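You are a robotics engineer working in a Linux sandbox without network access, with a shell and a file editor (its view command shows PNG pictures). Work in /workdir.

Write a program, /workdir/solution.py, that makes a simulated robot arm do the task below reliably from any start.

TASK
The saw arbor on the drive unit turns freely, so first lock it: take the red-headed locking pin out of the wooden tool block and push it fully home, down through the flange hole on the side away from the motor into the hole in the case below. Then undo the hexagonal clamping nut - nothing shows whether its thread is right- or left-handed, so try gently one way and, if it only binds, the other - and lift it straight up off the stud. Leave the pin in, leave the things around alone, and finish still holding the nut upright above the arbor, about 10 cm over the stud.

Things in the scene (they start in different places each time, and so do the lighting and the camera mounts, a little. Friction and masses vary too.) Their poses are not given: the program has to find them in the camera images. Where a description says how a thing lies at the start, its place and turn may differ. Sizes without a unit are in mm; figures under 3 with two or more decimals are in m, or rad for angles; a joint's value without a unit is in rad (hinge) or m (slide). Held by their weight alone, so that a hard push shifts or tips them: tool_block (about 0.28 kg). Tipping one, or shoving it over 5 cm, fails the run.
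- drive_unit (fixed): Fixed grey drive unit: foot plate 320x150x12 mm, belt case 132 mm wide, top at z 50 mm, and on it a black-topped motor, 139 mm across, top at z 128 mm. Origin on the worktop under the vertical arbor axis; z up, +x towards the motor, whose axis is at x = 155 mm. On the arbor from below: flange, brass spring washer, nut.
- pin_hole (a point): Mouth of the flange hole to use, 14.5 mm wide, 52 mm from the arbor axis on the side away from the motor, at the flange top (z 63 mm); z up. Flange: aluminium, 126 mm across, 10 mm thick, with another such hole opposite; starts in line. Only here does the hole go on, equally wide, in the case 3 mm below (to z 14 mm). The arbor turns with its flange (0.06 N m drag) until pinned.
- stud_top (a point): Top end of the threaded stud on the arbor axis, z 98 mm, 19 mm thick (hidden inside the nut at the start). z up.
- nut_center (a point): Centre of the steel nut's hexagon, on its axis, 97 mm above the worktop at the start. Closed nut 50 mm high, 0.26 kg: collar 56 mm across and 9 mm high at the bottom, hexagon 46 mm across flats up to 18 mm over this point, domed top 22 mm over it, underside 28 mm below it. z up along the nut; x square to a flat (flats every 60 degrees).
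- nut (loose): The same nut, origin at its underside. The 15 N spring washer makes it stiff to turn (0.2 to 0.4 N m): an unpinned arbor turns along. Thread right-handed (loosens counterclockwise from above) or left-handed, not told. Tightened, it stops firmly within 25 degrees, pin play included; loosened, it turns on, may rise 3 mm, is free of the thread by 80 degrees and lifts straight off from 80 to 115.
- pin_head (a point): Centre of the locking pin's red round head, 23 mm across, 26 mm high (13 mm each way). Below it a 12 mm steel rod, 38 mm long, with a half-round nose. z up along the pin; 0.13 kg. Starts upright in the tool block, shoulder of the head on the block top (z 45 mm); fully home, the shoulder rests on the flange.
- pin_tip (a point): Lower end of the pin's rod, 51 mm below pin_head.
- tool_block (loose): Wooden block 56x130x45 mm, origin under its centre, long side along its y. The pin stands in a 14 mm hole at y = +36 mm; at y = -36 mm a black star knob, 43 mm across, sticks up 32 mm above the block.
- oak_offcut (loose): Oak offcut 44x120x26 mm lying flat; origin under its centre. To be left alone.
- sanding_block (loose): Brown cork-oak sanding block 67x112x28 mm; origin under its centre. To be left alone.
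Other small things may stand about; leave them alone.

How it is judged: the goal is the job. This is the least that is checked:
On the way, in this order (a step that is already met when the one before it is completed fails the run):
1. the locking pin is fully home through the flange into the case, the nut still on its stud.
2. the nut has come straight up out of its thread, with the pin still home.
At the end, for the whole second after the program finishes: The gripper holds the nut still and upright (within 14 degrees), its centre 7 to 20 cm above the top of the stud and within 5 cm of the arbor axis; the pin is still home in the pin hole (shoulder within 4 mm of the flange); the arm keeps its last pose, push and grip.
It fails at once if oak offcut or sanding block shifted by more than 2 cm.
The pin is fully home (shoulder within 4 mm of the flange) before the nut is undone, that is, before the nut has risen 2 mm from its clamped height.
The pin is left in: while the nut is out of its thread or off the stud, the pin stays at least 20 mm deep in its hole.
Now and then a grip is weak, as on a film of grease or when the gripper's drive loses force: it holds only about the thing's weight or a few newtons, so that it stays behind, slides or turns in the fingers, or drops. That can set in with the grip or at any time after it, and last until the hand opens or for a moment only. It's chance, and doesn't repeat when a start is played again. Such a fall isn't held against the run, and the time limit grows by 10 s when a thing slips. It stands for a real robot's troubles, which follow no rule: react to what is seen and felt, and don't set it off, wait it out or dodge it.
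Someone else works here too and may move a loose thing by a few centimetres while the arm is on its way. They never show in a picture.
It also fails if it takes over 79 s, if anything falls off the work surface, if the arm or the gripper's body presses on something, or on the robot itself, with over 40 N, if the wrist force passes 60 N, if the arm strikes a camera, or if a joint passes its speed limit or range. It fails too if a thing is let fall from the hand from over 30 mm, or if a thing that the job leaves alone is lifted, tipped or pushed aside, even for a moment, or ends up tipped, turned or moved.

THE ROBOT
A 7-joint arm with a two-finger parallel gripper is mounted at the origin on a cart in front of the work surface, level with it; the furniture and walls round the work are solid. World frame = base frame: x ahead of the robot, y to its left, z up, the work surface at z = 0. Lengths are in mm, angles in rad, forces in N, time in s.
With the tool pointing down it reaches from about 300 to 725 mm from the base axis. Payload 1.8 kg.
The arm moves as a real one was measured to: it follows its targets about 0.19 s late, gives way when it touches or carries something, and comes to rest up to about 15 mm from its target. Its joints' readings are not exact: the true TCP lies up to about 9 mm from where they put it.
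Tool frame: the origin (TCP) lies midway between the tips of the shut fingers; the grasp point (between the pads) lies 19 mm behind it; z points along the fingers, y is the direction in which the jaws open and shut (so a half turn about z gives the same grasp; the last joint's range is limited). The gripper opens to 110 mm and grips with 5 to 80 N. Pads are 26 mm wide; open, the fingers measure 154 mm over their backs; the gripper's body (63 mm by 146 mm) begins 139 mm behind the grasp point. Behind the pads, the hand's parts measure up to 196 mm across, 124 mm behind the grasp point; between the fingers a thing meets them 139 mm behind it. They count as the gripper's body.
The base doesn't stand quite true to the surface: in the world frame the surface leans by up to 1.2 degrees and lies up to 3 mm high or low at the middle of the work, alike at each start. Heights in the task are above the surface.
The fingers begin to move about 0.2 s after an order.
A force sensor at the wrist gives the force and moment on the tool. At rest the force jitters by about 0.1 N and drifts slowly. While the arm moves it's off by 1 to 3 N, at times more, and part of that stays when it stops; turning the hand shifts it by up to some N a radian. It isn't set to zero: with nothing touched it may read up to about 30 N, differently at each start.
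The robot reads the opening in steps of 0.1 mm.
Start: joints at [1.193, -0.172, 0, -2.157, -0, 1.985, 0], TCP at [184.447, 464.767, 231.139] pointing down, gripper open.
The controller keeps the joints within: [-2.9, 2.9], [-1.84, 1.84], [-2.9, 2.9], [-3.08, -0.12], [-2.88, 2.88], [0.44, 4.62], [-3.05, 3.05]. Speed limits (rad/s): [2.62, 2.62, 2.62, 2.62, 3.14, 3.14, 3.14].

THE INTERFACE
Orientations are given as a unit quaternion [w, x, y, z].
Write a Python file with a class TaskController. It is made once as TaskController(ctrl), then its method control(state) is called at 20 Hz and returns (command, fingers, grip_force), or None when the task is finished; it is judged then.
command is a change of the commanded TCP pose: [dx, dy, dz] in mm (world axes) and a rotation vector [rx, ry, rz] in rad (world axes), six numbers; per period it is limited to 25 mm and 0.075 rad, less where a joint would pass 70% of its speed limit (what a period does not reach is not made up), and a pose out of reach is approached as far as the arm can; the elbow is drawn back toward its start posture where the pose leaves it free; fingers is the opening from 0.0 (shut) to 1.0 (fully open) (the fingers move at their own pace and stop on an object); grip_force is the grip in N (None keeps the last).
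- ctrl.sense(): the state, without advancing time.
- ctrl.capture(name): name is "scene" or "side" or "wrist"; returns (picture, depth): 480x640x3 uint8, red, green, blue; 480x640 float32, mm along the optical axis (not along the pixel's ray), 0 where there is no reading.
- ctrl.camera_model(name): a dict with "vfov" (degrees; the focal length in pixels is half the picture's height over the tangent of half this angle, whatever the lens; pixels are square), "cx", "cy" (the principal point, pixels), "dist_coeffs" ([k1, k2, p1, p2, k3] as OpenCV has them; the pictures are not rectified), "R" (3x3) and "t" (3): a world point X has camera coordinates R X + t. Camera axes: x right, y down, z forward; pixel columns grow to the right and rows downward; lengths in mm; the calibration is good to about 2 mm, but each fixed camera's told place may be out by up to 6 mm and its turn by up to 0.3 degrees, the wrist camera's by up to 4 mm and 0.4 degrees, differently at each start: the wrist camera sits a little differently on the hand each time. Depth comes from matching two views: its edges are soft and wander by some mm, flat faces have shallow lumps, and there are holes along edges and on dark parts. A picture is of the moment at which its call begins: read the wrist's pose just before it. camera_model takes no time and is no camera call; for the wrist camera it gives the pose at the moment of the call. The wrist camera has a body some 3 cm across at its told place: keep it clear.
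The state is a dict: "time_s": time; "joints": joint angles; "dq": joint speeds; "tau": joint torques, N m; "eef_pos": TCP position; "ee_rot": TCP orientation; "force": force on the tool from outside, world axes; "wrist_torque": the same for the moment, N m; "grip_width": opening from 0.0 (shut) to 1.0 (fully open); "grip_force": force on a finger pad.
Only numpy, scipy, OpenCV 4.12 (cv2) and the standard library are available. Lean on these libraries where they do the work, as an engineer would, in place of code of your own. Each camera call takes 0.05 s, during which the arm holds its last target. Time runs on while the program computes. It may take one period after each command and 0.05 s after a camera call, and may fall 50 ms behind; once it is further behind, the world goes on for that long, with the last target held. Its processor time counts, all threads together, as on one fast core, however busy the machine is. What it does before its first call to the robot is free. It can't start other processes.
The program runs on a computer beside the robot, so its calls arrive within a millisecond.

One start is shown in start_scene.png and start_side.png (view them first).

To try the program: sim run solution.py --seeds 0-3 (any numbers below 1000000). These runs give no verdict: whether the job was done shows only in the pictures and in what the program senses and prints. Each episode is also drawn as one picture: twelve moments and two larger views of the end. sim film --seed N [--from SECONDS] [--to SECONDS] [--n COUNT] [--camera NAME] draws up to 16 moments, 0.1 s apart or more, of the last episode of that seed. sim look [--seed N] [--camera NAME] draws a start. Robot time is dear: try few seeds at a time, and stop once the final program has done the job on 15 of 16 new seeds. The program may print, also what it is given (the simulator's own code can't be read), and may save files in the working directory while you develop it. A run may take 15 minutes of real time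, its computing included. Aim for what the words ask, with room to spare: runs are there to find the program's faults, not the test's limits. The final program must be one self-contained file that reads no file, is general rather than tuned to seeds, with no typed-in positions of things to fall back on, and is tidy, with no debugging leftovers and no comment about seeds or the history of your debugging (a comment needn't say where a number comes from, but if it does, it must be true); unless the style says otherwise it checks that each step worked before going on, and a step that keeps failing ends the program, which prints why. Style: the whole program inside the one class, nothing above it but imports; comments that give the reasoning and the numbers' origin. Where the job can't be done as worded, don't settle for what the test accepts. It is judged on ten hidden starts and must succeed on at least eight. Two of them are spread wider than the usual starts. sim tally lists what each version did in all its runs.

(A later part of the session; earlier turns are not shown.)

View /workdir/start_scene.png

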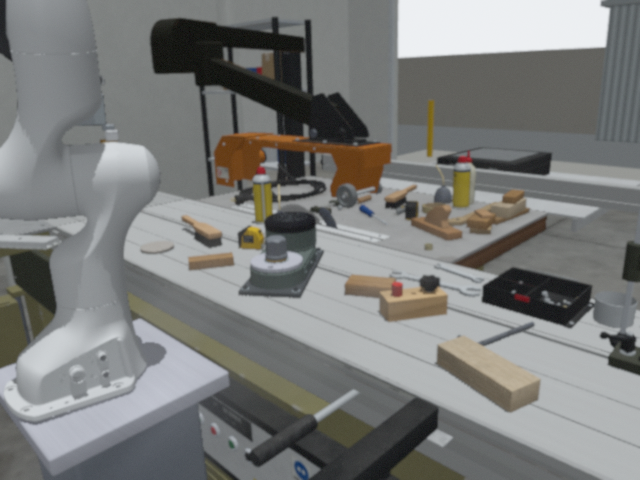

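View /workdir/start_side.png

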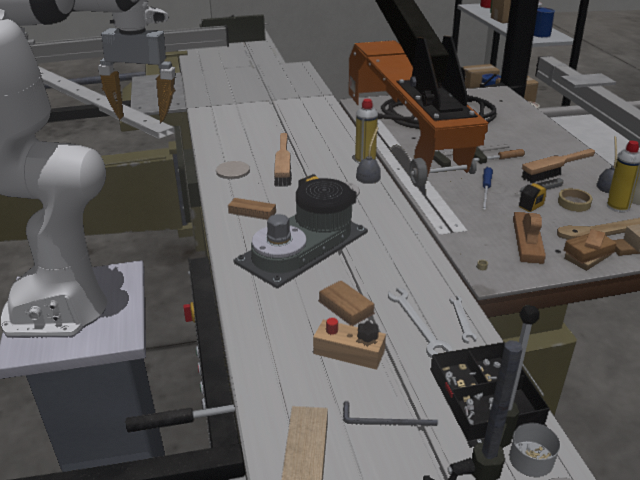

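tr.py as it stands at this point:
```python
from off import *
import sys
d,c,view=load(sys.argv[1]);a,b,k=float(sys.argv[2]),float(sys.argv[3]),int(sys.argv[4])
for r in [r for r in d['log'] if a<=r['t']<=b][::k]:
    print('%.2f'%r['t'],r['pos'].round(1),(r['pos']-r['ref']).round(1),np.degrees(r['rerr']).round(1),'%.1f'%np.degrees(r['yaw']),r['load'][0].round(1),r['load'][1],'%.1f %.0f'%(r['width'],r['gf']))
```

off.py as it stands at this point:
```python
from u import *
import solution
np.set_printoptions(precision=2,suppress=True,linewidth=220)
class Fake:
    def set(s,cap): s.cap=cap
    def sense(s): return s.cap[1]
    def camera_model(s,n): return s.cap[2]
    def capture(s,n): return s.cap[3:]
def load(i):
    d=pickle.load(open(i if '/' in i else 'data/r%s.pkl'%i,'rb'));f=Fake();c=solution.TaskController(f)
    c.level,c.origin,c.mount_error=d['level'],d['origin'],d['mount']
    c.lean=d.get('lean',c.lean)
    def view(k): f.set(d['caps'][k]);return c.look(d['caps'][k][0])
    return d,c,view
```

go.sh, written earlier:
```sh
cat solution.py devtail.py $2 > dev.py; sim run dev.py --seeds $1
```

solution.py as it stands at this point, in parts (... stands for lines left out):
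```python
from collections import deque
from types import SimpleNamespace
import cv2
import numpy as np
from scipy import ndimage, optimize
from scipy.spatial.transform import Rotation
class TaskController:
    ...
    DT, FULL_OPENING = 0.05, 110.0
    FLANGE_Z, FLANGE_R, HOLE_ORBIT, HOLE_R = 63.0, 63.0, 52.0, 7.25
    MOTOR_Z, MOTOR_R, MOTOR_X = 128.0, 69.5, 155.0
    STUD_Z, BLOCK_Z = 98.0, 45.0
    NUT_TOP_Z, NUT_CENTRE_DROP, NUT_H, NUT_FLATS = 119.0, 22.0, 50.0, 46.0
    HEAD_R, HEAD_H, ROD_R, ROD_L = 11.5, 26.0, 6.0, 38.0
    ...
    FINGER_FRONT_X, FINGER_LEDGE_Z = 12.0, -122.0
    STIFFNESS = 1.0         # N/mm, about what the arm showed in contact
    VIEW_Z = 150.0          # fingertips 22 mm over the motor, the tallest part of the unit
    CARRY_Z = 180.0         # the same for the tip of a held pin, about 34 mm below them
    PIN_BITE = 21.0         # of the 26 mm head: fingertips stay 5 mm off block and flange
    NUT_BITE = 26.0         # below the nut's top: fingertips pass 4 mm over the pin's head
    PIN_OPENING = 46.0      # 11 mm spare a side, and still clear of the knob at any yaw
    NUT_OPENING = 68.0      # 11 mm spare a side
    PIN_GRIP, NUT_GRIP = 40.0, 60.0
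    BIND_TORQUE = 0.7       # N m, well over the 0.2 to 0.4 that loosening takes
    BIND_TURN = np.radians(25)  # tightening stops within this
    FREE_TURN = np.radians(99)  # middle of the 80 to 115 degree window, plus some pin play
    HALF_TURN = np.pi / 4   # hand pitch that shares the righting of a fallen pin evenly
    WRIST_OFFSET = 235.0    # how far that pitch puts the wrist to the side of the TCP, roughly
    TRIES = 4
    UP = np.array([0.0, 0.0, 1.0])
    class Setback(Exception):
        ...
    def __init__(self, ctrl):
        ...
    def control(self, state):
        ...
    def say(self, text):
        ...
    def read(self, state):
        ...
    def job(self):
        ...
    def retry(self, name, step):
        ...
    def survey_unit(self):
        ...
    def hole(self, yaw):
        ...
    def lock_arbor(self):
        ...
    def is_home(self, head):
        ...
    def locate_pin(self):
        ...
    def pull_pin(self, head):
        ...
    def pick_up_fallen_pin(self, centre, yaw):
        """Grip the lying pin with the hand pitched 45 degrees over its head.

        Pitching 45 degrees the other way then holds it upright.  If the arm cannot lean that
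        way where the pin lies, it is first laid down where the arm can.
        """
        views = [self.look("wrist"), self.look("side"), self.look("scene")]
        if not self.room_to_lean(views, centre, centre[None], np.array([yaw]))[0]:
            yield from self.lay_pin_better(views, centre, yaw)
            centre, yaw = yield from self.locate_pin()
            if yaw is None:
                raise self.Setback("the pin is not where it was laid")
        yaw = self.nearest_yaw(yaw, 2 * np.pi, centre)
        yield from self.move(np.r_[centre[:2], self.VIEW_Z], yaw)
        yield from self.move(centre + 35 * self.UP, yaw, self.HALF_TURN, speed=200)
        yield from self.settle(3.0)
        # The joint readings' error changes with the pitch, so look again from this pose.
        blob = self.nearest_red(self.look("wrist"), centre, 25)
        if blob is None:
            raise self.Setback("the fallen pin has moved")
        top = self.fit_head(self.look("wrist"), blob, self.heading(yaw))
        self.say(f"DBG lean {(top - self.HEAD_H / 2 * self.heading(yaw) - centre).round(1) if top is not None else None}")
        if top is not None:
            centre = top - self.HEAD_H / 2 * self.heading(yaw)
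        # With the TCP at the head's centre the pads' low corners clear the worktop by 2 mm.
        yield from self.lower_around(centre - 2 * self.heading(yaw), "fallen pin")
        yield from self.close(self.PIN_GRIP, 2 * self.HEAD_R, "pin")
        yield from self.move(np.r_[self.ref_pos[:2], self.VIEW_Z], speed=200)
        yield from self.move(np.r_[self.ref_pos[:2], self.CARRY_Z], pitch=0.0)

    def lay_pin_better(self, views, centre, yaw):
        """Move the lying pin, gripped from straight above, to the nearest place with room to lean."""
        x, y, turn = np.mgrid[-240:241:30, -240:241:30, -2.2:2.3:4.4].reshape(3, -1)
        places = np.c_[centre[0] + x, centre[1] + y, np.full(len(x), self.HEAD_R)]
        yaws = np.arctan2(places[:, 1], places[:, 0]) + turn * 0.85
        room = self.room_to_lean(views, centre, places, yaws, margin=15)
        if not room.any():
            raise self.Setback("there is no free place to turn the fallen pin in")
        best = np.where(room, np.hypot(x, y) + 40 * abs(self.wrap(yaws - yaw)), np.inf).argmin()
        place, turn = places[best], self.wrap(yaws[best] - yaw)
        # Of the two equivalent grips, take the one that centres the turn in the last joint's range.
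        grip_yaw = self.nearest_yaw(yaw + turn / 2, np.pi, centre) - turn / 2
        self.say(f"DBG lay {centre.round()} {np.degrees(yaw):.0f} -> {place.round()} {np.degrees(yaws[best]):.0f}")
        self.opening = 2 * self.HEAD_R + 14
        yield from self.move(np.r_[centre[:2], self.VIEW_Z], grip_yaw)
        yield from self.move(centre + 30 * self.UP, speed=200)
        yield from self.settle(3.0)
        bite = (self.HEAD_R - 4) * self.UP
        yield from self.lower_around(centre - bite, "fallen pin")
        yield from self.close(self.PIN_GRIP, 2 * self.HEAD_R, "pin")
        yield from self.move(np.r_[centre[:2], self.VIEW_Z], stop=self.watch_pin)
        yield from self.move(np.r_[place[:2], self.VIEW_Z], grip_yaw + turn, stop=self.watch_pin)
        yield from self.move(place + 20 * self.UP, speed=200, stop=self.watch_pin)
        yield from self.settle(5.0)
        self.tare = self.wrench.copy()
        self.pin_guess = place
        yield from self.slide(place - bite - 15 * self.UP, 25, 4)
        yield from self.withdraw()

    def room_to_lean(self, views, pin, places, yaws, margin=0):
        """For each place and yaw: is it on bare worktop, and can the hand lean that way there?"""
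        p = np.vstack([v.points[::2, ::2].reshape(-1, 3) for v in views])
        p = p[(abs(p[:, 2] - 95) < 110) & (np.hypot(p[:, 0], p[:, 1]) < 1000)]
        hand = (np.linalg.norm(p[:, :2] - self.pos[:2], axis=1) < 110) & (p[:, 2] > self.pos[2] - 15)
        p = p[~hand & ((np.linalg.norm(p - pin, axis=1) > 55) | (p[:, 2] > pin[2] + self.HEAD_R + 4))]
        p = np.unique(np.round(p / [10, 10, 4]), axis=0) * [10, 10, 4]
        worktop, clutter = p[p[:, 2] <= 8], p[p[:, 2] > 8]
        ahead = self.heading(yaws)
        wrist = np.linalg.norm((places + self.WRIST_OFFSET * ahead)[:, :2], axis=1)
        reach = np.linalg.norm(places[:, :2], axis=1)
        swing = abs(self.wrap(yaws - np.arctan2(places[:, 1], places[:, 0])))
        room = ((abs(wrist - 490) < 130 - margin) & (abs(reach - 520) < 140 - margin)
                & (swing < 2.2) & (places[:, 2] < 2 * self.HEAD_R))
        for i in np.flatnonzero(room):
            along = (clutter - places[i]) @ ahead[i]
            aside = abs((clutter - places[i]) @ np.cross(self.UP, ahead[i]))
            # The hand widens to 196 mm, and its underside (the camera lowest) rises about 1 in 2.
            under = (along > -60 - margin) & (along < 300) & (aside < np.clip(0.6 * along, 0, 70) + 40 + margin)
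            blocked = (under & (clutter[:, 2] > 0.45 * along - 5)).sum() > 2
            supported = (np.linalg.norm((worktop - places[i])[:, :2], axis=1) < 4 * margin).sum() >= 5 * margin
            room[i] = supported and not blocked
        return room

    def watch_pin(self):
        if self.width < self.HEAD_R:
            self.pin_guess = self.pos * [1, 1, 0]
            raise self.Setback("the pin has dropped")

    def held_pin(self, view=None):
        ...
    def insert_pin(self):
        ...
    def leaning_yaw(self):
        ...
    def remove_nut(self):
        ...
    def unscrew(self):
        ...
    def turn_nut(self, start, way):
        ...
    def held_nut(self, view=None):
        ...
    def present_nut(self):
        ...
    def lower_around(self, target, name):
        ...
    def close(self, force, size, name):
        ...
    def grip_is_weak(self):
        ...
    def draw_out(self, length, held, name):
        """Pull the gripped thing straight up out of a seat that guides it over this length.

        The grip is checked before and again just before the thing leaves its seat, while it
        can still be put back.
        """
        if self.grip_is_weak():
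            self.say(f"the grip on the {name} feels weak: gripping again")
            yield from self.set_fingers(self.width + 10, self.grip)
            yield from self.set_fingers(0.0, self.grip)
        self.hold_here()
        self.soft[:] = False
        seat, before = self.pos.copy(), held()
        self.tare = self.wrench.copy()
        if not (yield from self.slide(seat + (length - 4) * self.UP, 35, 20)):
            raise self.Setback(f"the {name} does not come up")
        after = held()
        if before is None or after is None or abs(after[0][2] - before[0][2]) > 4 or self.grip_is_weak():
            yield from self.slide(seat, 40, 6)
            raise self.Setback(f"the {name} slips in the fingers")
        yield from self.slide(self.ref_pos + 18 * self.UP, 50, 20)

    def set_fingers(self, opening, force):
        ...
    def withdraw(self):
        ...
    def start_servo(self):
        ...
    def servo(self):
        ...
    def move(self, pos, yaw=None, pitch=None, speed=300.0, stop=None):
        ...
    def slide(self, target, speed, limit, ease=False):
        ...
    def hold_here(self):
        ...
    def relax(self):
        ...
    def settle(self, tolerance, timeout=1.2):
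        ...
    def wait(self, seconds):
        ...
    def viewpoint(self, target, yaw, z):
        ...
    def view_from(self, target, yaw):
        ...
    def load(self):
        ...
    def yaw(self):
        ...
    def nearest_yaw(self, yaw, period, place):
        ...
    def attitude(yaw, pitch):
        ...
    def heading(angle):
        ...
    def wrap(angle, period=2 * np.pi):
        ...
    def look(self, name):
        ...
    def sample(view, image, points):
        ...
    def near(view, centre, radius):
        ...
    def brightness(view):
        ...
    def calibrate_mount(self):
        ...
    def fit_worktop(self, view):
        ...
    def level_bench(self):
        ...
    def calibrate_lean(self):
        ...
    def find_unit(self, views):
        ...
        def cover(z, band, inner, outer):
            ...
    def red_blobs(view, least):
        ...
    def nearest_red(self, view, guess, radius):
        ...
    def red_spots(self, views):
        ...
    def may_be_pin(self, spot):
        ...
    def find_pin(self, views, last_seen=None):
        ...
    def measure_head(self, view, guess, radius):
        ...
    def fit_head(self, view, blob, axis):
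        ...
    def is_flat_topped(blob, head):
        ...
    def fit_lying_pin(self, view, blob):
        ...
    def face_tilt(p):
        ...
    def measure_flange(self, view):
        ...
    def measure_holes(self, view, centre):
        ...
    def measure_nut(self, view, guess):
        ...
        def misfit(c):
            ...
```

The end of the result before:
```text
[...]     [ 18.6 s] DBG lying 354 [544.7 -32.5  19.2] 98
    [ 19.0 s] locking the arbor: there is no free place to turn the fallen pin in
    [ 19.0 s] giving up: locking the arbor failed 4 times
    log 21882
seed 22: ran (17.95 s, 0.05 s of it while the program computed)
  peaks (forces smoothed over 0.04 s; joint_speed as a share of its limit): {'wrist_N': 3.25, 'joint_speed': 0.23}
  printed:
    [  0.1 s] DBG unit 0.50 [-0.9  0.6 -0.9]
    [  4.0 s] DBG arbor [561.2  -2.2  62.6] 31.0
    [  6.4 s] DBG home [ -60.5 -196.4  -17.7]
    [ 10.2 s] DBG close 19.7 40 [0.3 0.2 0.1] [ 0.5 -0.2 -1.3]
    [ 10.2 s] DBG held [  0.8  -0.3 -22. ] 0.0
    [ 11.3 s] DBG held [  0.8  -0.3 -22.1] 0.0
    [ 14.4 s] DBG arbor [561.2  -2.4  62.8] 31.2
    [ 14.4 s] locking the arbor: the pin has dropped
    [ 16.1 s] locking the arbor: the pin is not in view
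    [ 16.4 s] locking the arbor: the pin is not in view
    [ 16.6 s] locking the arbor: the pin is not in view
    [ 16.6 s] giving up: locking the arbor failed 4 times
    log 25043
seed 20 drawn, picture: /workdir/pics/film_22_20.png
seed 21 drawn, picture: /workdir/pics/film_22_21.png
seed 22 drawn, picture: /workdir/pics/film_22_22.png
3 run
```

```bash
cd /workdir; python3 tr.py 56871 11 13.3 2; python3 tr.py 25043 12 14.5 2; python3 - <<'E'
from off import *
ims=[]
for r,ts in (('56871',(12.1,15.6,24.3)),('21882',(10.8,14.7)),('25043',(14.4,16.0))):
    d,c,v=load(r)
    for t in ts:
        ims.append(min([k for k in d['caps'] if k[0]=='wrist'],key=lambda k:abs(k[1]['time_s']-t))[3][...,::-1])
ims+= [[k for k in d['caps'] if k[0]==n][-1][3][...,::-1] for n in ('side','scene')]
cv2.imwrite('t.png',np.vstack([np.hstack(ims[i:i+3]) for i in (0,3,6)]))
E
```

View /workdir/t.png

```text
11.00 [ 400.3 -214.9   54.5] [ 0.2 -0.2 -1.5] [ 0.  0. -0.] 26.0 [-0.6 -0.8 -2. ] [-0.38  0.07 -0.03] 20.2 18
11.10 [ 400.4 -214.9   54.6] [ 0.   0.  -1.8] [ 0.  0. -0.] 26.0 [0. 0. 0.] [0. 0. 0.] 19.7 40
11.25 [ 400.4 -214.9   54.6] [ 0.   0.  -5.2] [0. 0. 0.] 26.0 [-0.1  0.3  0.2] [0.01 0.02 0.01] 19.7 40
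11.35 [ 400.6 -215.    55. ] [ 0.2 -0.1 -8.4] [-0. -0. -0.] 26.0 [ 0.1  0.3 -0.2] [0.03 0.04 0.  ] 19.7 40
11.45 [ 401.4 -215.4   56.5] [  1.   -0.5 -10.4] [-0.1 -0.2 -0. ] 26.0 [-0.3  0.4 -0.5] [0.12 0.28 0.01] 19.7 40
11.55 [ 402.8 -216.2   59.1] [  2.4  -1.3 -11.2] [-0.2 -0.5 -0. ] 26.0 [-0.3 -0.  -0.4] [0.1  0.28 0.01] 19.7 40
11.65 [ 403.9 -216.7   62.7] [  3.6  -1.9 -11.2] [-0.4 -0.8 -0. ] 26.0 [-0.1  0.7 -0.1] [0.05 0.18 0.01] 19.7 40
11.75 [ 403.6 -216.4   67. ] [  3.2  -1.6 -10.3] [-0.4 -0.8 -0. ] 26.0 [ 0.2  0.5 -0.3] [0.03 0.07 0.01] 19.7 40
11.85 [ 402.9 -215.9   72.3] [ 2.5 -1.  -8.5] [-0.3 -0.6 -0. ] 26.0 [ 0.2  0.7 -0.1] [0.03 0.08 0.01] 20.1 12
11.95 [ 402.5 -215.6   77.9] [ 2.1 -0.7 -6.4] [-0.2 -0.5 -0. ] 26.0 [-0.3  0.6  1.1] [ 0.02  0.08 -0.  ] 16.6 3
12.05 [ 402.7 -215.7   83.5] [ 2.4 -0.8 -4.3] [-0.2 -0.5 -0. ] 26.0 [0.1 0.  1.7] [ 0.03  0.05 -0.  ] 2.0 0
12.15 [ 402.7 -215.7   88.1] [ 2.4 -0.8  1.6] [-0.2 -0.5 -0. ] 26.0 [0.5 0.1 1.3] [0.02 0.04 0.  ] 0.4 0
12.30 [ 402.1 -215.4   91.9] [ 1.7 -0.5  9.4] [-0.1 -0.4 -0. ] 26.0 [ 0.1 -0.1  1.7] [0.03 0.05 0.01] 0.4 0
12.40 [ 402.  -215.4   92.1] [ 1.6 -0.5 13.5] [-0.1 -0.4 -0. ] 26.0 [0.1 0.1 1.4] [0.02 0.05 0.  ] 0.4 0
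12.50 [ 401.5 -215.2   91.4] [ 1.2 -0.3 16.9] [-0.1 -0.3 -0. ] 26.0 [0.2 0.2 1.4] [ 0.01  0.03 -0.  ] 0.4 0
12.60 [ 399.9 -214.4   89. ] [-0.4  0.5 18.4] [ 0. -0. -0.] 26.0 [0.2 0.3 1.7] [0.01 0.01 0.01] 0.4 0
12.70 [ 397.4 -213.2   84.8] [-3.   1.7 18.3] [ 0.3  0.4 -0. ] 26.0 [0.5 0.1 1.2] [0.01 0.01 0.  ] 0.4 0
12.80 [ 395.2 -212.2   80.1] [-5.2  2.7 17.5] [0.5 0.9 0. ] 26.0 [0.1 0.2 1.3] [0.02 0.03 0.01] 0.4 0
12.90 [ 395.7 -212.5   76. ] [0. 0. 0.] [0.4 0.9 0. ] 26.0 [-2.2  1.7 11.3] [0.71 0.87 0.03] 0.4 5
13.00 [ 397.4 -213.1   76.1] [ 1.7 -0.7  0.1] [0.3 0.6 0.1] 26.1 [-1.6  1.5 10.1] [0.47 0.64 0.01] 0.4 4
13.10 [ 398.  -213.4   77. ] [ 2.2 -0.9  1.1] [0.2 0.5 0.1] 26.1 [-1.7  1.5  6.7] [0.42 0.57 0.01] 0.4 2
13.20 [ 397.7 -213.3   77.2] [ 1.9 -0.9  1.2] [0.2 0.5 0.1] 26.1 [-0.9  1.1  6. ] [0.34 0.31 0.  ] 0.4 2
13.30 [ 397.7 -213.3   76.9] [ 2.  -0.9  0.9] [0.1 0.3 0.1] 26.1 [-0.8  1.4  7. ] [0.39 0.37 0.01] 0.4 3
12.00 [ 459.1 -222.2  108.6] [  0.1   2.  -59. ] [ 0.5  0.1 -0.1] 29.9 [-0.4 -0.5 -3.6] [-0.04  0.02  0.02] 19.7 40
12.10 [ 458.5 -221.6  126.5] [ -0.4   2.5 -53.5] [ 0.7  0.5 -0.1] 29.9 [-0.7  0.  -3.3] [-0.02  0.01  0.02] 19.7 40
12.20 [ 459.8 -221.9  152.6] [ -0.8  -3.6 -27.4] [ 0.8  0.5 -0.1] 29.9 [ 0.1 -0.3 -0.9] [-0.03 -0.03  0.01] 19.7 40
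12.30 [ 462.4 -222.6  176.8] [ -2.8 -19.7  -3.2] [ 0.5 -0.2 -0. ] 30.0 [ 0.4 -1.5  0.9] [-0.13 -0.04  0.  ] 19.7 40
12.40 [ 464.2 -220.2  189.8] [ -7.6 -39.7   9.8] [ 0.2 -0.8  0.3] 30.3 [-1.1 -1.5  0.5] [-0.21  0.03 -0.01] 19.7 40
12.50 [ 466.4 -211.2  193. ] [-13.3 -57.2  13. ] [ 0.1 -0.8  0.7] 30.7 [-1.6 -1.9  0. ] [-0.25  0.14 -0.  ] 19.7 40
12.60 [ 471.9 -194.   191.3] [-16.  -67.9  11.3] [ 0.1 -0.5  0.9] 30.9 [-0.2 -2.1 -1.3] [-0.28  0.01 -0.  ] 19.7 40
12.70 [ 479.2 -168.6  188.8] [-16.4 -69.1   8.8] [ 0.  -0.2  1.1] 31.1 [-0.5 -1.2 -2. ] [-0.15  0.    0.01] 19.7 40
12.80 [ 487.7 -139.   187.5] [-14.5 -61.8   7.5] [-0.2 -0.1  1.3] 31.3 [ 0.2 -0.7 -1.4] [ 0.   -0.06  0.02] 19.7 40
12.90 [ 495.3 -109.3  187.1] [-11.6 -47.7   7.1] [-0.3 -0.   1.5] 31.5 [-0.5  0.4 -1.4] [ 0.13 -0.09  0.04] 19.7 40
13.00 [500.3 -83.6 186.7] [ -8.3 -27.7   6.7] [-0.5 -0.   1.6] 31.6 [-0.1  1.1 -1.3] [ 0.23 -0.12  0.03] 19.7 40
13.10 [503.2 -64.9 186.5] [-5.3 -9.  11.2] [-0.6 -0.1  1.6] 31.6 [-0.2  1.4 -0.5] [ 0.26 -0.08  0.02] 26.0 0
13.20 [504.6 -55.6 186.6] [-4.   0.3 21.6] [-0.6 -0.1  1.3] 31.3 [-0.4  1.2 -0.1] [ 0.21 -0.01  0.04] 26.9 0
13.30 [504.4 -54.1 185.3] [-4.2  1.8 30.6] [-0.6  0.   0.9] 30.9 [-0.2  0.2  1.1] [ 0.07 -0.04  0.01] 6.4 0
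13.40 [503.2 -55.5 180.4] [-5.3  0.4 30.4] [-0.4  0.5  0.6] 30.6 [-0.6  0.1  0.9] [ 0.03 -0.02  0.02] 0.8 0
13.50 [503.7 -57.3 171.9] [-4.8 -1.4 21.9] [-0.3  0.7  0.3] 30.3 [-0.1 -0.4 -0.1] [-0.   -0.08  0.02] 0.4 0
13.60 [504.4 -58.6 162.8] [-4.1 -2.7 12.8] [-0.1  0.9  0.2] 30.2 [-0.1 -0.5 -1.2] [-0.02 -0.06  0.01] 0.4 0
13.70 [505.7 -58.9 156.7] [-2.8 -3.   6.7] [0.  0.9 0.1] 30.1 [-0.2 -0.2 -0.6] [-0.03 -0.07  0.02] 0.4 0
13.80 [507.5 -58.  154. ] [-1.  -2.1  4. ] [0.  0.6 0. ] 30.0 [-0.4  0.  -0.5] [-0.02 -0.08  0.02] 0.4 0
13.90 [509.1 -56.5 153.1] [ 0.5 -0.6  3.1] [0.  0.3 0. ] 30.0 [-0.3 -0.5  0.3] [ 0.   -0.05  0.01] 0.4 0
14.00 [510.  -55.1 152.2] [1.4 0.8 2.2] [0.  0.1 0. ] 30.0 [-0.3 -0.2  0.1] [ 0.02 -0.06  0.01] 0.4 0
14.10 [510.  -54.5 151.2] [1.4 1.4 1.2] [0.  0.1 0. ] 30.0 [-0.2 -0.2  0.1] [ 0.03 -0.05  0.01] 0.4 0
14.20 [509.4 -54.8 150.2] [0.9 1.1 0.2] [ 0.   0.1 -0. ] 30.0 [-0.5 -0.3  0.1] [ 0.02 -0.03  0.01] 0.4 0
14.30 [508.9 -55.6 149.5] [ 0.4  0.3 -0.5] [ 0.1  0.1 -0.1] 29.9 [-0.3 -0.3 -0.1] [-0.01 -0.03  0.01] 0.4 0
14.40 [508.7 -56.2 149.2] [ 0.2 -0.3 -0.8] [ 0.1  0.1 -0.2] 29.8 [-0.5 -0.7  0.1] [-0.01 -0.02  0.01] 0.4 0
```

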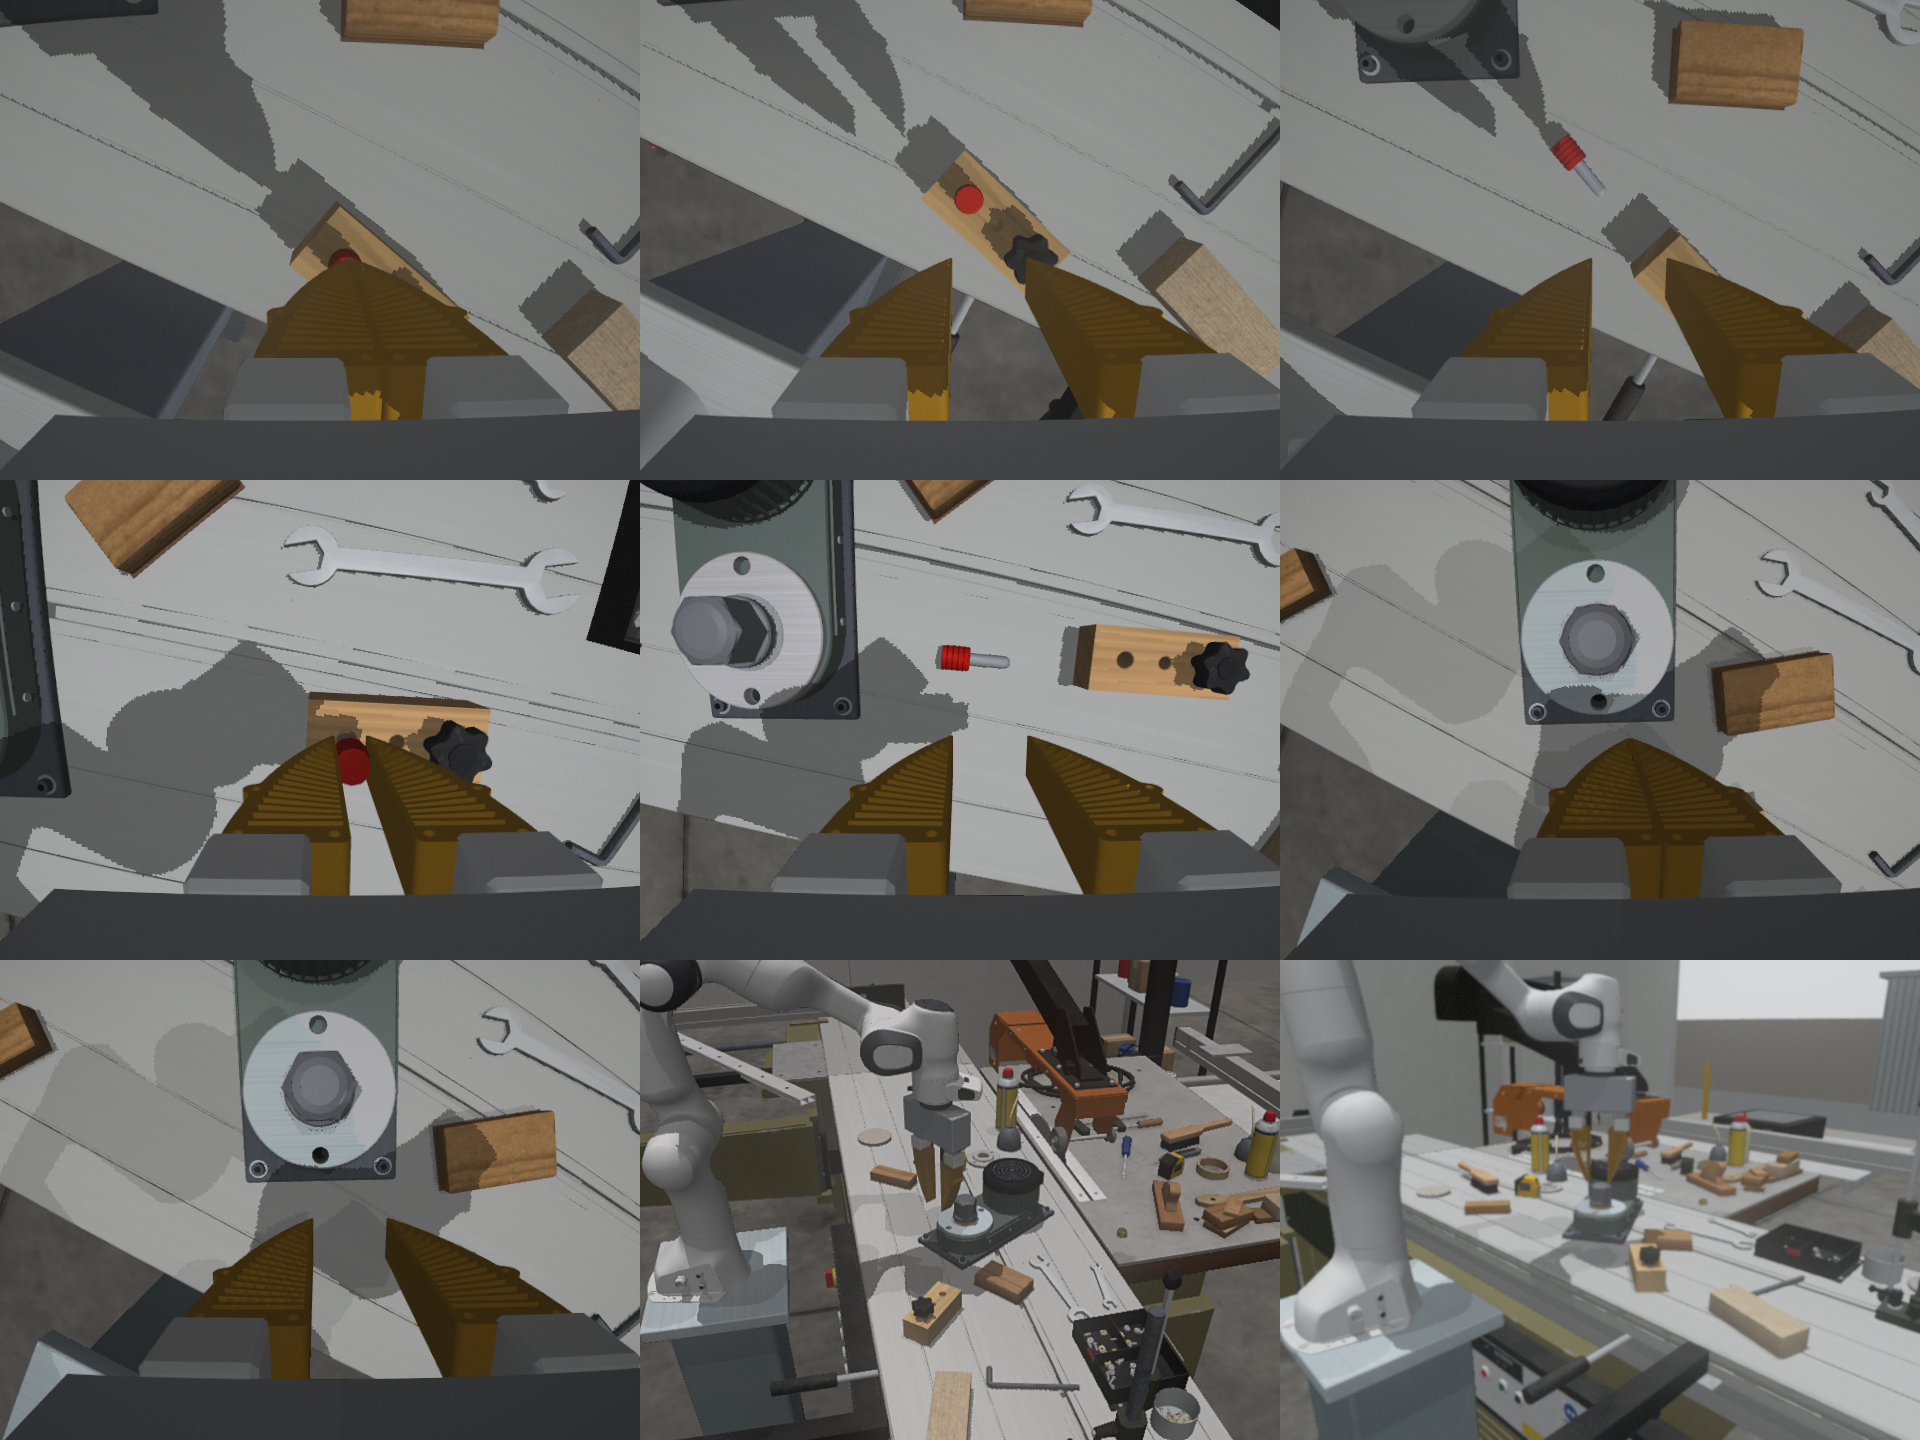

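```bash
cd /workdir; cat > edl.py <<'E'
s=open('solution.py').read()
def between(a,b,new):
    global s
    i=s.index(a);j=s.index(b,i);s=s[:i]+new+s[j:]
def rep(a,b):
    global s
    assert s.count(a)==1,(a,s.count(a));s=s.replace(a,b)
def save(): open('solution.py','w').write(s)
E
cat > ed2.py <<'E'
from edl import *
rep('''            yield from self.slide(seat, 40, 6)
''','''            if after is not None:  # still held: set it down rather than let it fall
                yield from self.slide(seat, 40, 5)
''')
rep('''        views = [self.look("wrist"), self.look("side"), self.look("scene")]
        if not self.room_to_lean(views, centre, centre[None], np.array([yaw]))[0]:
            yield from self.lay_pin_better(views, centre, yaw)
''','''        plan = self.plan_view(centre)
        if not self.room_to_lean(plan, centre[None], np.array([yaw]))[0]:
            yield from self.lay_pin_better(plan, centre, yaw)
''')
rep('def lay_pin_better(self, views,','def lay_pin_better(self, plan,')
between('        x, y, turn = np.mgrid','        if not room.any()','''        x, y, swing = (a.ravel() for a in np.meshgrid(*[np.arange(-300, 301, 25)] * 2, [-2.1, -1.8, -1.5, 1.5, 1.8, 2.1]))
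        places = np.c_[centre[0] + x, centre[1] + y, np.full(len(x), plan.floor + self.HEAD_R)]
        yaws = np.arctan2(places[:, 1], places[:, 0]) + swing
        room = self.room_to_lean(plan, places, yaws, margin=15)
''')
between('    def room_to_lean','    def watch_pin','''    def plan_view(self, pin):
        """Bare worktop and clutter in 10 mm cells, leaving out the hand and the pin."""
        views = [self.look(name) for name in ("wrist", "side", "scene")]
        clouds = [v.points[::2, ::2].reshape(-1, 3) for v in views]
        floors = [np.median(p[abs(p[:, 2]) < 15, 2]) for p in clouds]  # each camera has its own height error
        p = np.vstack([cloud - floor * self.UP for cloud, floor in zip(clouds, floors)])
        p = p[(abs(p[:, 2] - 95) < 105) & (np.hypot(p[:, 0], p[:, 1]) < 1000)]
        hand = (np.linalg.norm((p - self.pos)[:, :2], axis=1) < 110) & (p[:, 2] > self.pos[2] - 20)
        own = (np.linalg.norm((p - pin)[:, :2], axis=1) < 60) & (p[:, 2] > 6) & (p[:, 2] < 2 * self.HEAD_R + 5)
        p = p[~hand & ~own]
        cells, index, count = np.unique(np.round(p[:, 0] / 10) + 1j * np.round(p[:, 1] / 10),
                                        return_inverse=True, return_counts=True)
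        heights = np.bincount(index, p[:, 2]) / count
        cells = np.c_[10 * cells.real, 10 * cells.imag, heights][count > 1]
        return SimpleNamespace(bare=cells[cells[:, 2] <= 6], clutter=cells[cells[:, 2] > 6], floor=floors[0])

    def room_to_lean(self, plan, places, yaws, margin=0):
        """For each place of the pin's head and each yaw: can the hand lean that way there?"""
        ahead = self.heading(yaws)
        wrist = np.linalg.norm((places + self.WRIST_OFFSET * ahead)[:, :2], axis=1)
        swing = abs(self.wrap(yaws - np.arctan2(places[:, 1], places[:, 0])))
        room = ((abs(wrist - 490) < 140 - margin) & (abs(np.hypot(*places.T[:2]) - 520) < 150 - margin)
                & (swing < 2.3) & (places[:, 2] < plan.floor + self.HEAD_R + 4))
        for i in np.flatnonzero(room):
            along, aside = ((plan.clutter - places[i]) @ np.c_[ahead[i], np.cross(self.UP, ahead[i])]).T
            # The hand widens to 196 mm, and its underside (the camera lowest) rises about 1 in 2.
            under = (along > -45 - margin) & (along < 300) & (abs(aside) < np.clip(0.6 * along, 0, 75) + 30 + margin)
            room[i] = not (under & (plan.clutter[:, 2] > 0.45 * along - 5)).any()
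            if room[i] and margin:  # a new place needs worktop all round: 80 cells lie within 50 mm
                room[i] = (np.linalg.norm((plan.bare - places[i])[:, :2], axis=1) < 50).sum() > 60
        return room

''')
save()
E
python3 ed2.py; cat > a9.py <<'E'
from off import *
import time
ims=[]
for r,pin in (('56871',[465.,-82,17]),('21882',[545.,-32,19])):
    d,c,view=load(r);pin=np.array(pin)
    last={n:[i for i,k in enumerate(d['caps']) if k[0]==n][-1] for n in ('wrist','side','scene')}
    V={n:view(k) for n,k in last.items()};c.look=lambda n:V[n];t=time.process_time()
    plan=c.plan_view(pin)
    x, y, swing = (a.ravel() for a in np.meshgrid(*[np.arange(-300, 301, 25)] * 2, [-2.1, -1.8, -1.5, 1.5, 1.8, 2.1]))
    places=np.c_[pin[0]+x,pin[1]+y,np.full(len(x),plan.floor+11.5)];yaws=np.arctan2(places[:,1],places[:,0])+swing
    room=c.room_to_lean(plan,places,yaws,15);print(room.sum(),time.process_time()-t,plan.floor)
    im=np.zeros((800,1000,3),np.uint8);px=lambda p:(int(500-p[1]),int(1000-p[0]))
    for p in plan.bare:cv2.circle(im,px(p),4,(90,90,90),-1)
    for p in plan.clutter:cv2.circle(im,px(p),4,(255-int(min(255,2*p[2])),0,int(min(255,100+2*p[2]))),-1)
    for p,yw in zip(places[room],yaws[room]):cv2.line(im,px(p),px(p+20*c.heading(yw)),(0,255,0));cv2.circle(im,px(p),2,(0,255,0),-1)
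    cv2.circle(im,px(pin),8,(0,255,255),2);ims.append(im)
cv2.imwrite('t.png',np.hstack(ims))
E
python3 a9.py
```

View /workdir/t.png

```text
63 0.12784393000000005 5.763336
203 0.15644075999999996 7.9519806
```

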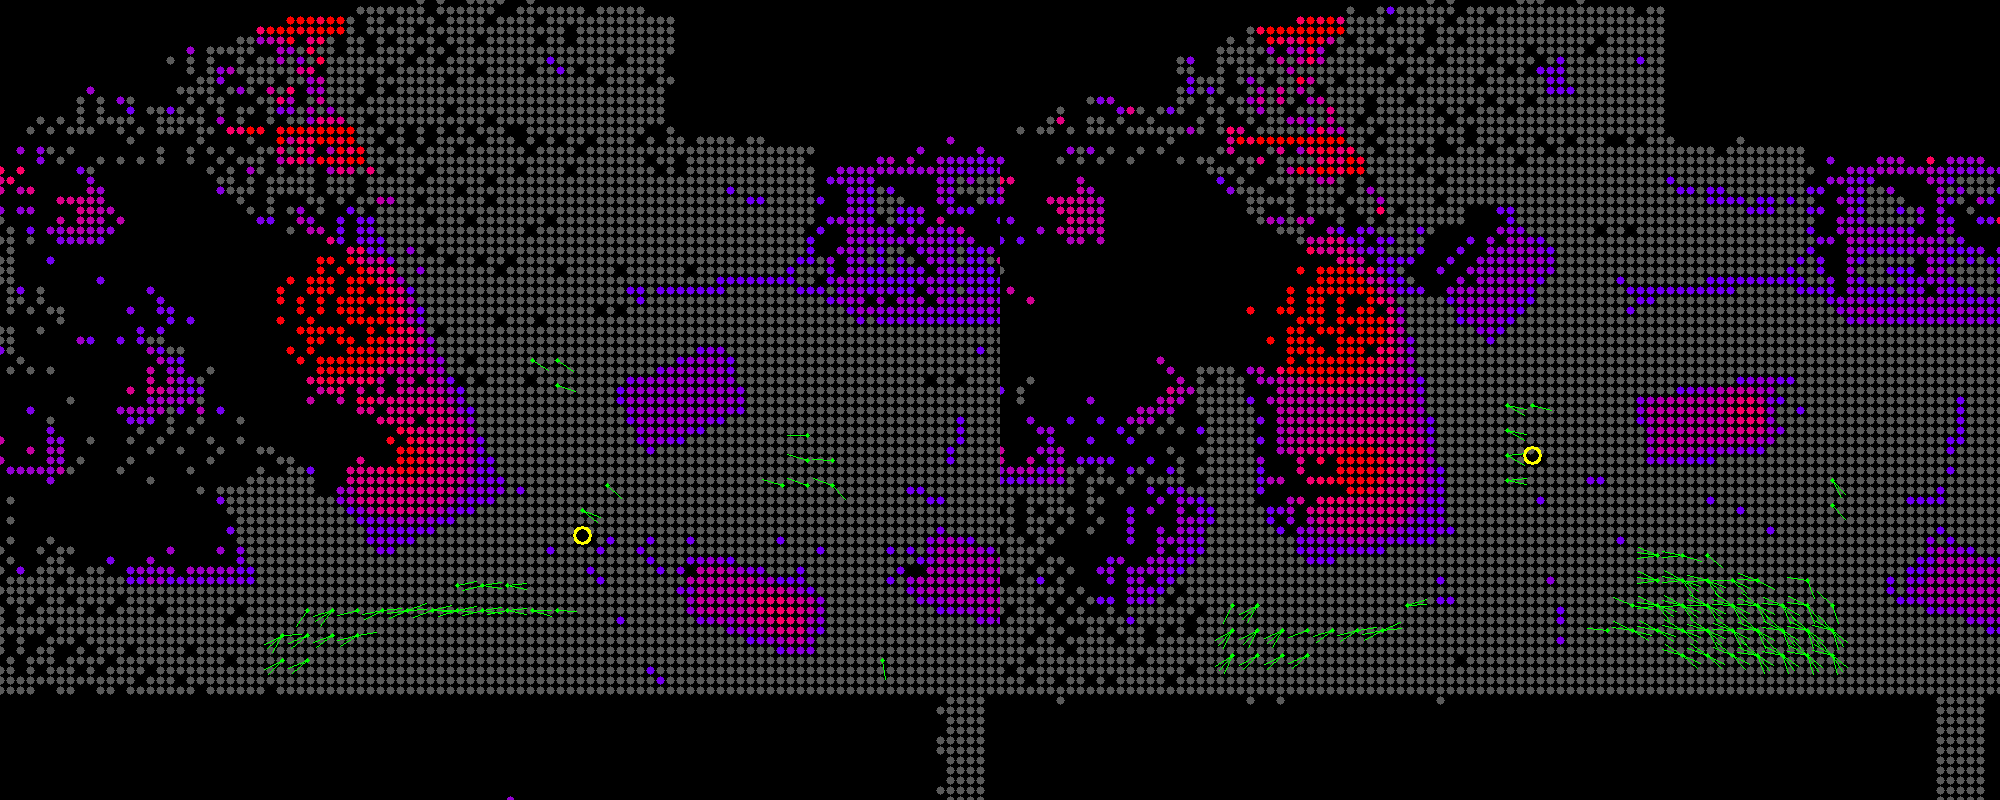

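```bash
cd /workdir; python3 - <<'E'
from edl import *
rep("room[i] = not (under & (plan.clutter[:, 2] > 0.45 * along - 5)).any()","room[i] = (under & (plan.clutter[:, 2] > 0.45 * along - 5)).sum() <= 1  # one cell is noise")
save()
E
bash go.sh 20-21 inj_pin.py
```

```text
seed 20: stopped at 77.51 s: the program stopped with an error, or used up its computing time (77.51 s, 0.66 s of it while the program computed)
  peaks (forces smoothed over 0.04 s; joint_speed as a share of its limit): {'wrist_N': 9.06, 'joint_speed': 0.68}
  printed:
    Traceback (most recent call last):
      File "/workdir/dev.py", line 912, in control
        out=super().control(st)
      File "/workdir/dev.py", line 906, in control
        s._d=1;print('log',s._id); _pk.dump(dict(log=s._log,caps=s._c.caps,level=s.level,origin=s.origin,mount=s.mount_error,lean=s.lean),open('data/r%s.pkl'%s._id,'wb'))
                                   ~~~~~~~~^^^^^^^^^^^^^^^^^^^^^^^^^^^^^^^^^^^^^^^^^^^^^^^^^^^^^^^^^^^^^^^^^^^^^^^^^^^^^^^^^^^^^^^^^^^^^^^^^^^^^^^^^^^^^^^^^^^^^^^^^^^^^^^
    OSError: [Errno 27] File too large
    [  0.1 s] DBG unit 0.51 [ 0.2  0.  -3.3]
    [  3.8 s] DBG arbor [549.5  93.6  69.6] 26.5
    [  6.6 s] DBG home [-104.6 -287.1  -19. ]
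    [ 11.1 s] DBG close 19.7 40 [ 0.   0.1 -1.1] [ 0.2 -0.1 -1.5]
    [ 11.1 s] DBG held [  1.2  -0.5 -22.5] 1.0
    [ 12.1 s] DBG held [  1.2  -0.5 -22.5] 1.0
    [ 13.7 s] locking the arbor: the pin has dropped
    [ 16.9 s] DBG lying 387 [461.4 -48.5  17.4] 252
    [ 17.2 s] DBG lay [461. -49.  17.] 252 -> [411. -24.  17.] -106
    [ 22.6 s] DBG close 19.6 40 [ 0.3 -0.2  0. ] [ 1.7 -0.2  0.2]
    [ 30.9 s] DBG lying 379 [411.  -22.   17.5] 254
    [ 36.5 s] DBG lean [-5.   5.6 -1. ]
    [ 38.5 s] DBG close 19.2 40 [-0.6  0.1 -0. ] [ 1.9 -0.4 -0.2]
    [ 44.3 s] DBG arbor [549.5  93.6  69.7] 26.5
    [ 44.3 s] DBG held [ 10.1  -0.3 -10.1] 45.0
    [ 48.3 s] DBG held [ 10.2  -0.4 -10.1] 46.0
    [ 48.3 s] DBG in [-1.6  1.7 32.6]
    [ 48.3 s] the pin does not go in: lifting it to look again
    [ 51.8 s] DBG arbor [549.3  93.2  69.6] 26.3
    [ 51.8 s] DBG held [ 10.2  -0.3 -10. ] 46.0
    [ 55.8 s] DBG held [ 10.4  -0.3 -10.1] 47.0
    [ 55.8 s] DBG in [-0.3  3.1 33.1]
    [ 55.8 s] the pin does not go in: lifting it to look again
    [ 59.2 s] DBG arbor [549.3  93.2  69.6] 25.5
    [ 59.2 s] DBG held [ 10.1  -0.3 -10. ] 45.0
    [ 63.7 s] DBG held [ 10.2  -0.4 -10.1] 46.0
    [ 63.7 s] DBG in [-3.3  2.5 -3.9]
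    [ 67.9 s] DBG home [ 1.8  0.1 -0.1]
    [ 67.9 s] the pin is home
    [ 69.3 s] DBG nut [ 0.2  0.6 56.5] 28.1
    [ 73.7 s] DBG close 43.5 60 [-1.4  0.4  1.6] [ 1.2  0.6 -0.2]
    [ 77.3 s] the thread is right-handed; DBG 99.7
    [ 77.3 s] DBG held nut [  1.   -0.2 -26.6] 1.0
    log 56871
seed 21: ran (68.97 s, 0.47 s of it while the program computed)
  peaks (forces smoothed over 0.04 s; joint_speed as a share of its limit): {'wrist_N': 5.83, 'joint_speed': 0.67}
  printed:
    [  0.1 s] DBG unit 0.47 [ 1.4  0.3 -2.9]
    [  2.8 s] DBG arbor [533.7 139.9  70.9] 11.5
    [  5.3 s] DBG home [  92.3 -304.8  -18.2]
    [  9.8 s] DBG close 19.7 40 [-0.1  0.1 -0. ] [ 0.3 -0.   0.1]
    [  9.8 s] DBG held [  0.7  -0.3 -21. ] 1.0
    [ 10.8 s] DBG held [  0.7  -0.3 -21. ] 1.0
    [ 12.6 s] locking the arbor: the pin has dropped
    [ 14.7 s] DBG lying 381 [544.7 -32.4  18.9] 96
    [ 15.0 s] DBG lay [545. -32.  19.] 98 -> [545. -32.  19.] -89
    [ 21.4 s] DBG close 19.7 40 [0.  0.  0.1] [ 1.  -0.6 -0.5]
    [ 34.0 s] DBG lying 358 [544.  -39.3  19.2] 272
    [ 38.6 s] DBG lean [-4.9  2.1 -1.9]
    [ 40.8 s] DBG close 19.0 40 [ 0.1 -0.3  0.2] [-0.2 -0.3  0.8]
    [ 45.9 s] DBG arbor [533.5 139.8  71. ] 11.2
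    [ 45.9 s] DBG held [10.3 -0.2 -9.5] 44.0
    [ 50.7 s] DBG held [10.3 -0.2 -9.6] 44.0
    [ 50.7 s] DBG in [-2.5  0.8 -3.1]
    [ 55.1 s] DBG home [ 1.5 -0.7 -0.5]
    [ 55.1 s] the pin is home
    [ 56.5 s] DBG nut [ 0.4  0.1 56.4] 12.9
    [ 60.9 s] DBG close 43.5 60 [ 0.3 -0.2 -0.3] [1.4 0.  0.5]
    [ 64.6 s] the thread is right-handed; DBG 99.5
    [ 64.6 s] DBG held nut [  1.4   0.  -26.3] 0.0
    [ 65.4 s] DBG held nut [  1.4  -0.  -26.3] 0.0
    [ 67.6 s] DBG held nut [  1.3   0.  -26.3] 0.0
    [ 67.6 s] DBG final pin [0.7 0.5 0.8]
    [ 67.6 s] done: the pin is home and the nut is held above the arbor
    log 21882
seed 20 drawn, picture: /workdir/pics/film_24_20.png
seed 21 drawn, picture: /workdir/pics/film_24_21.png
2 run
```

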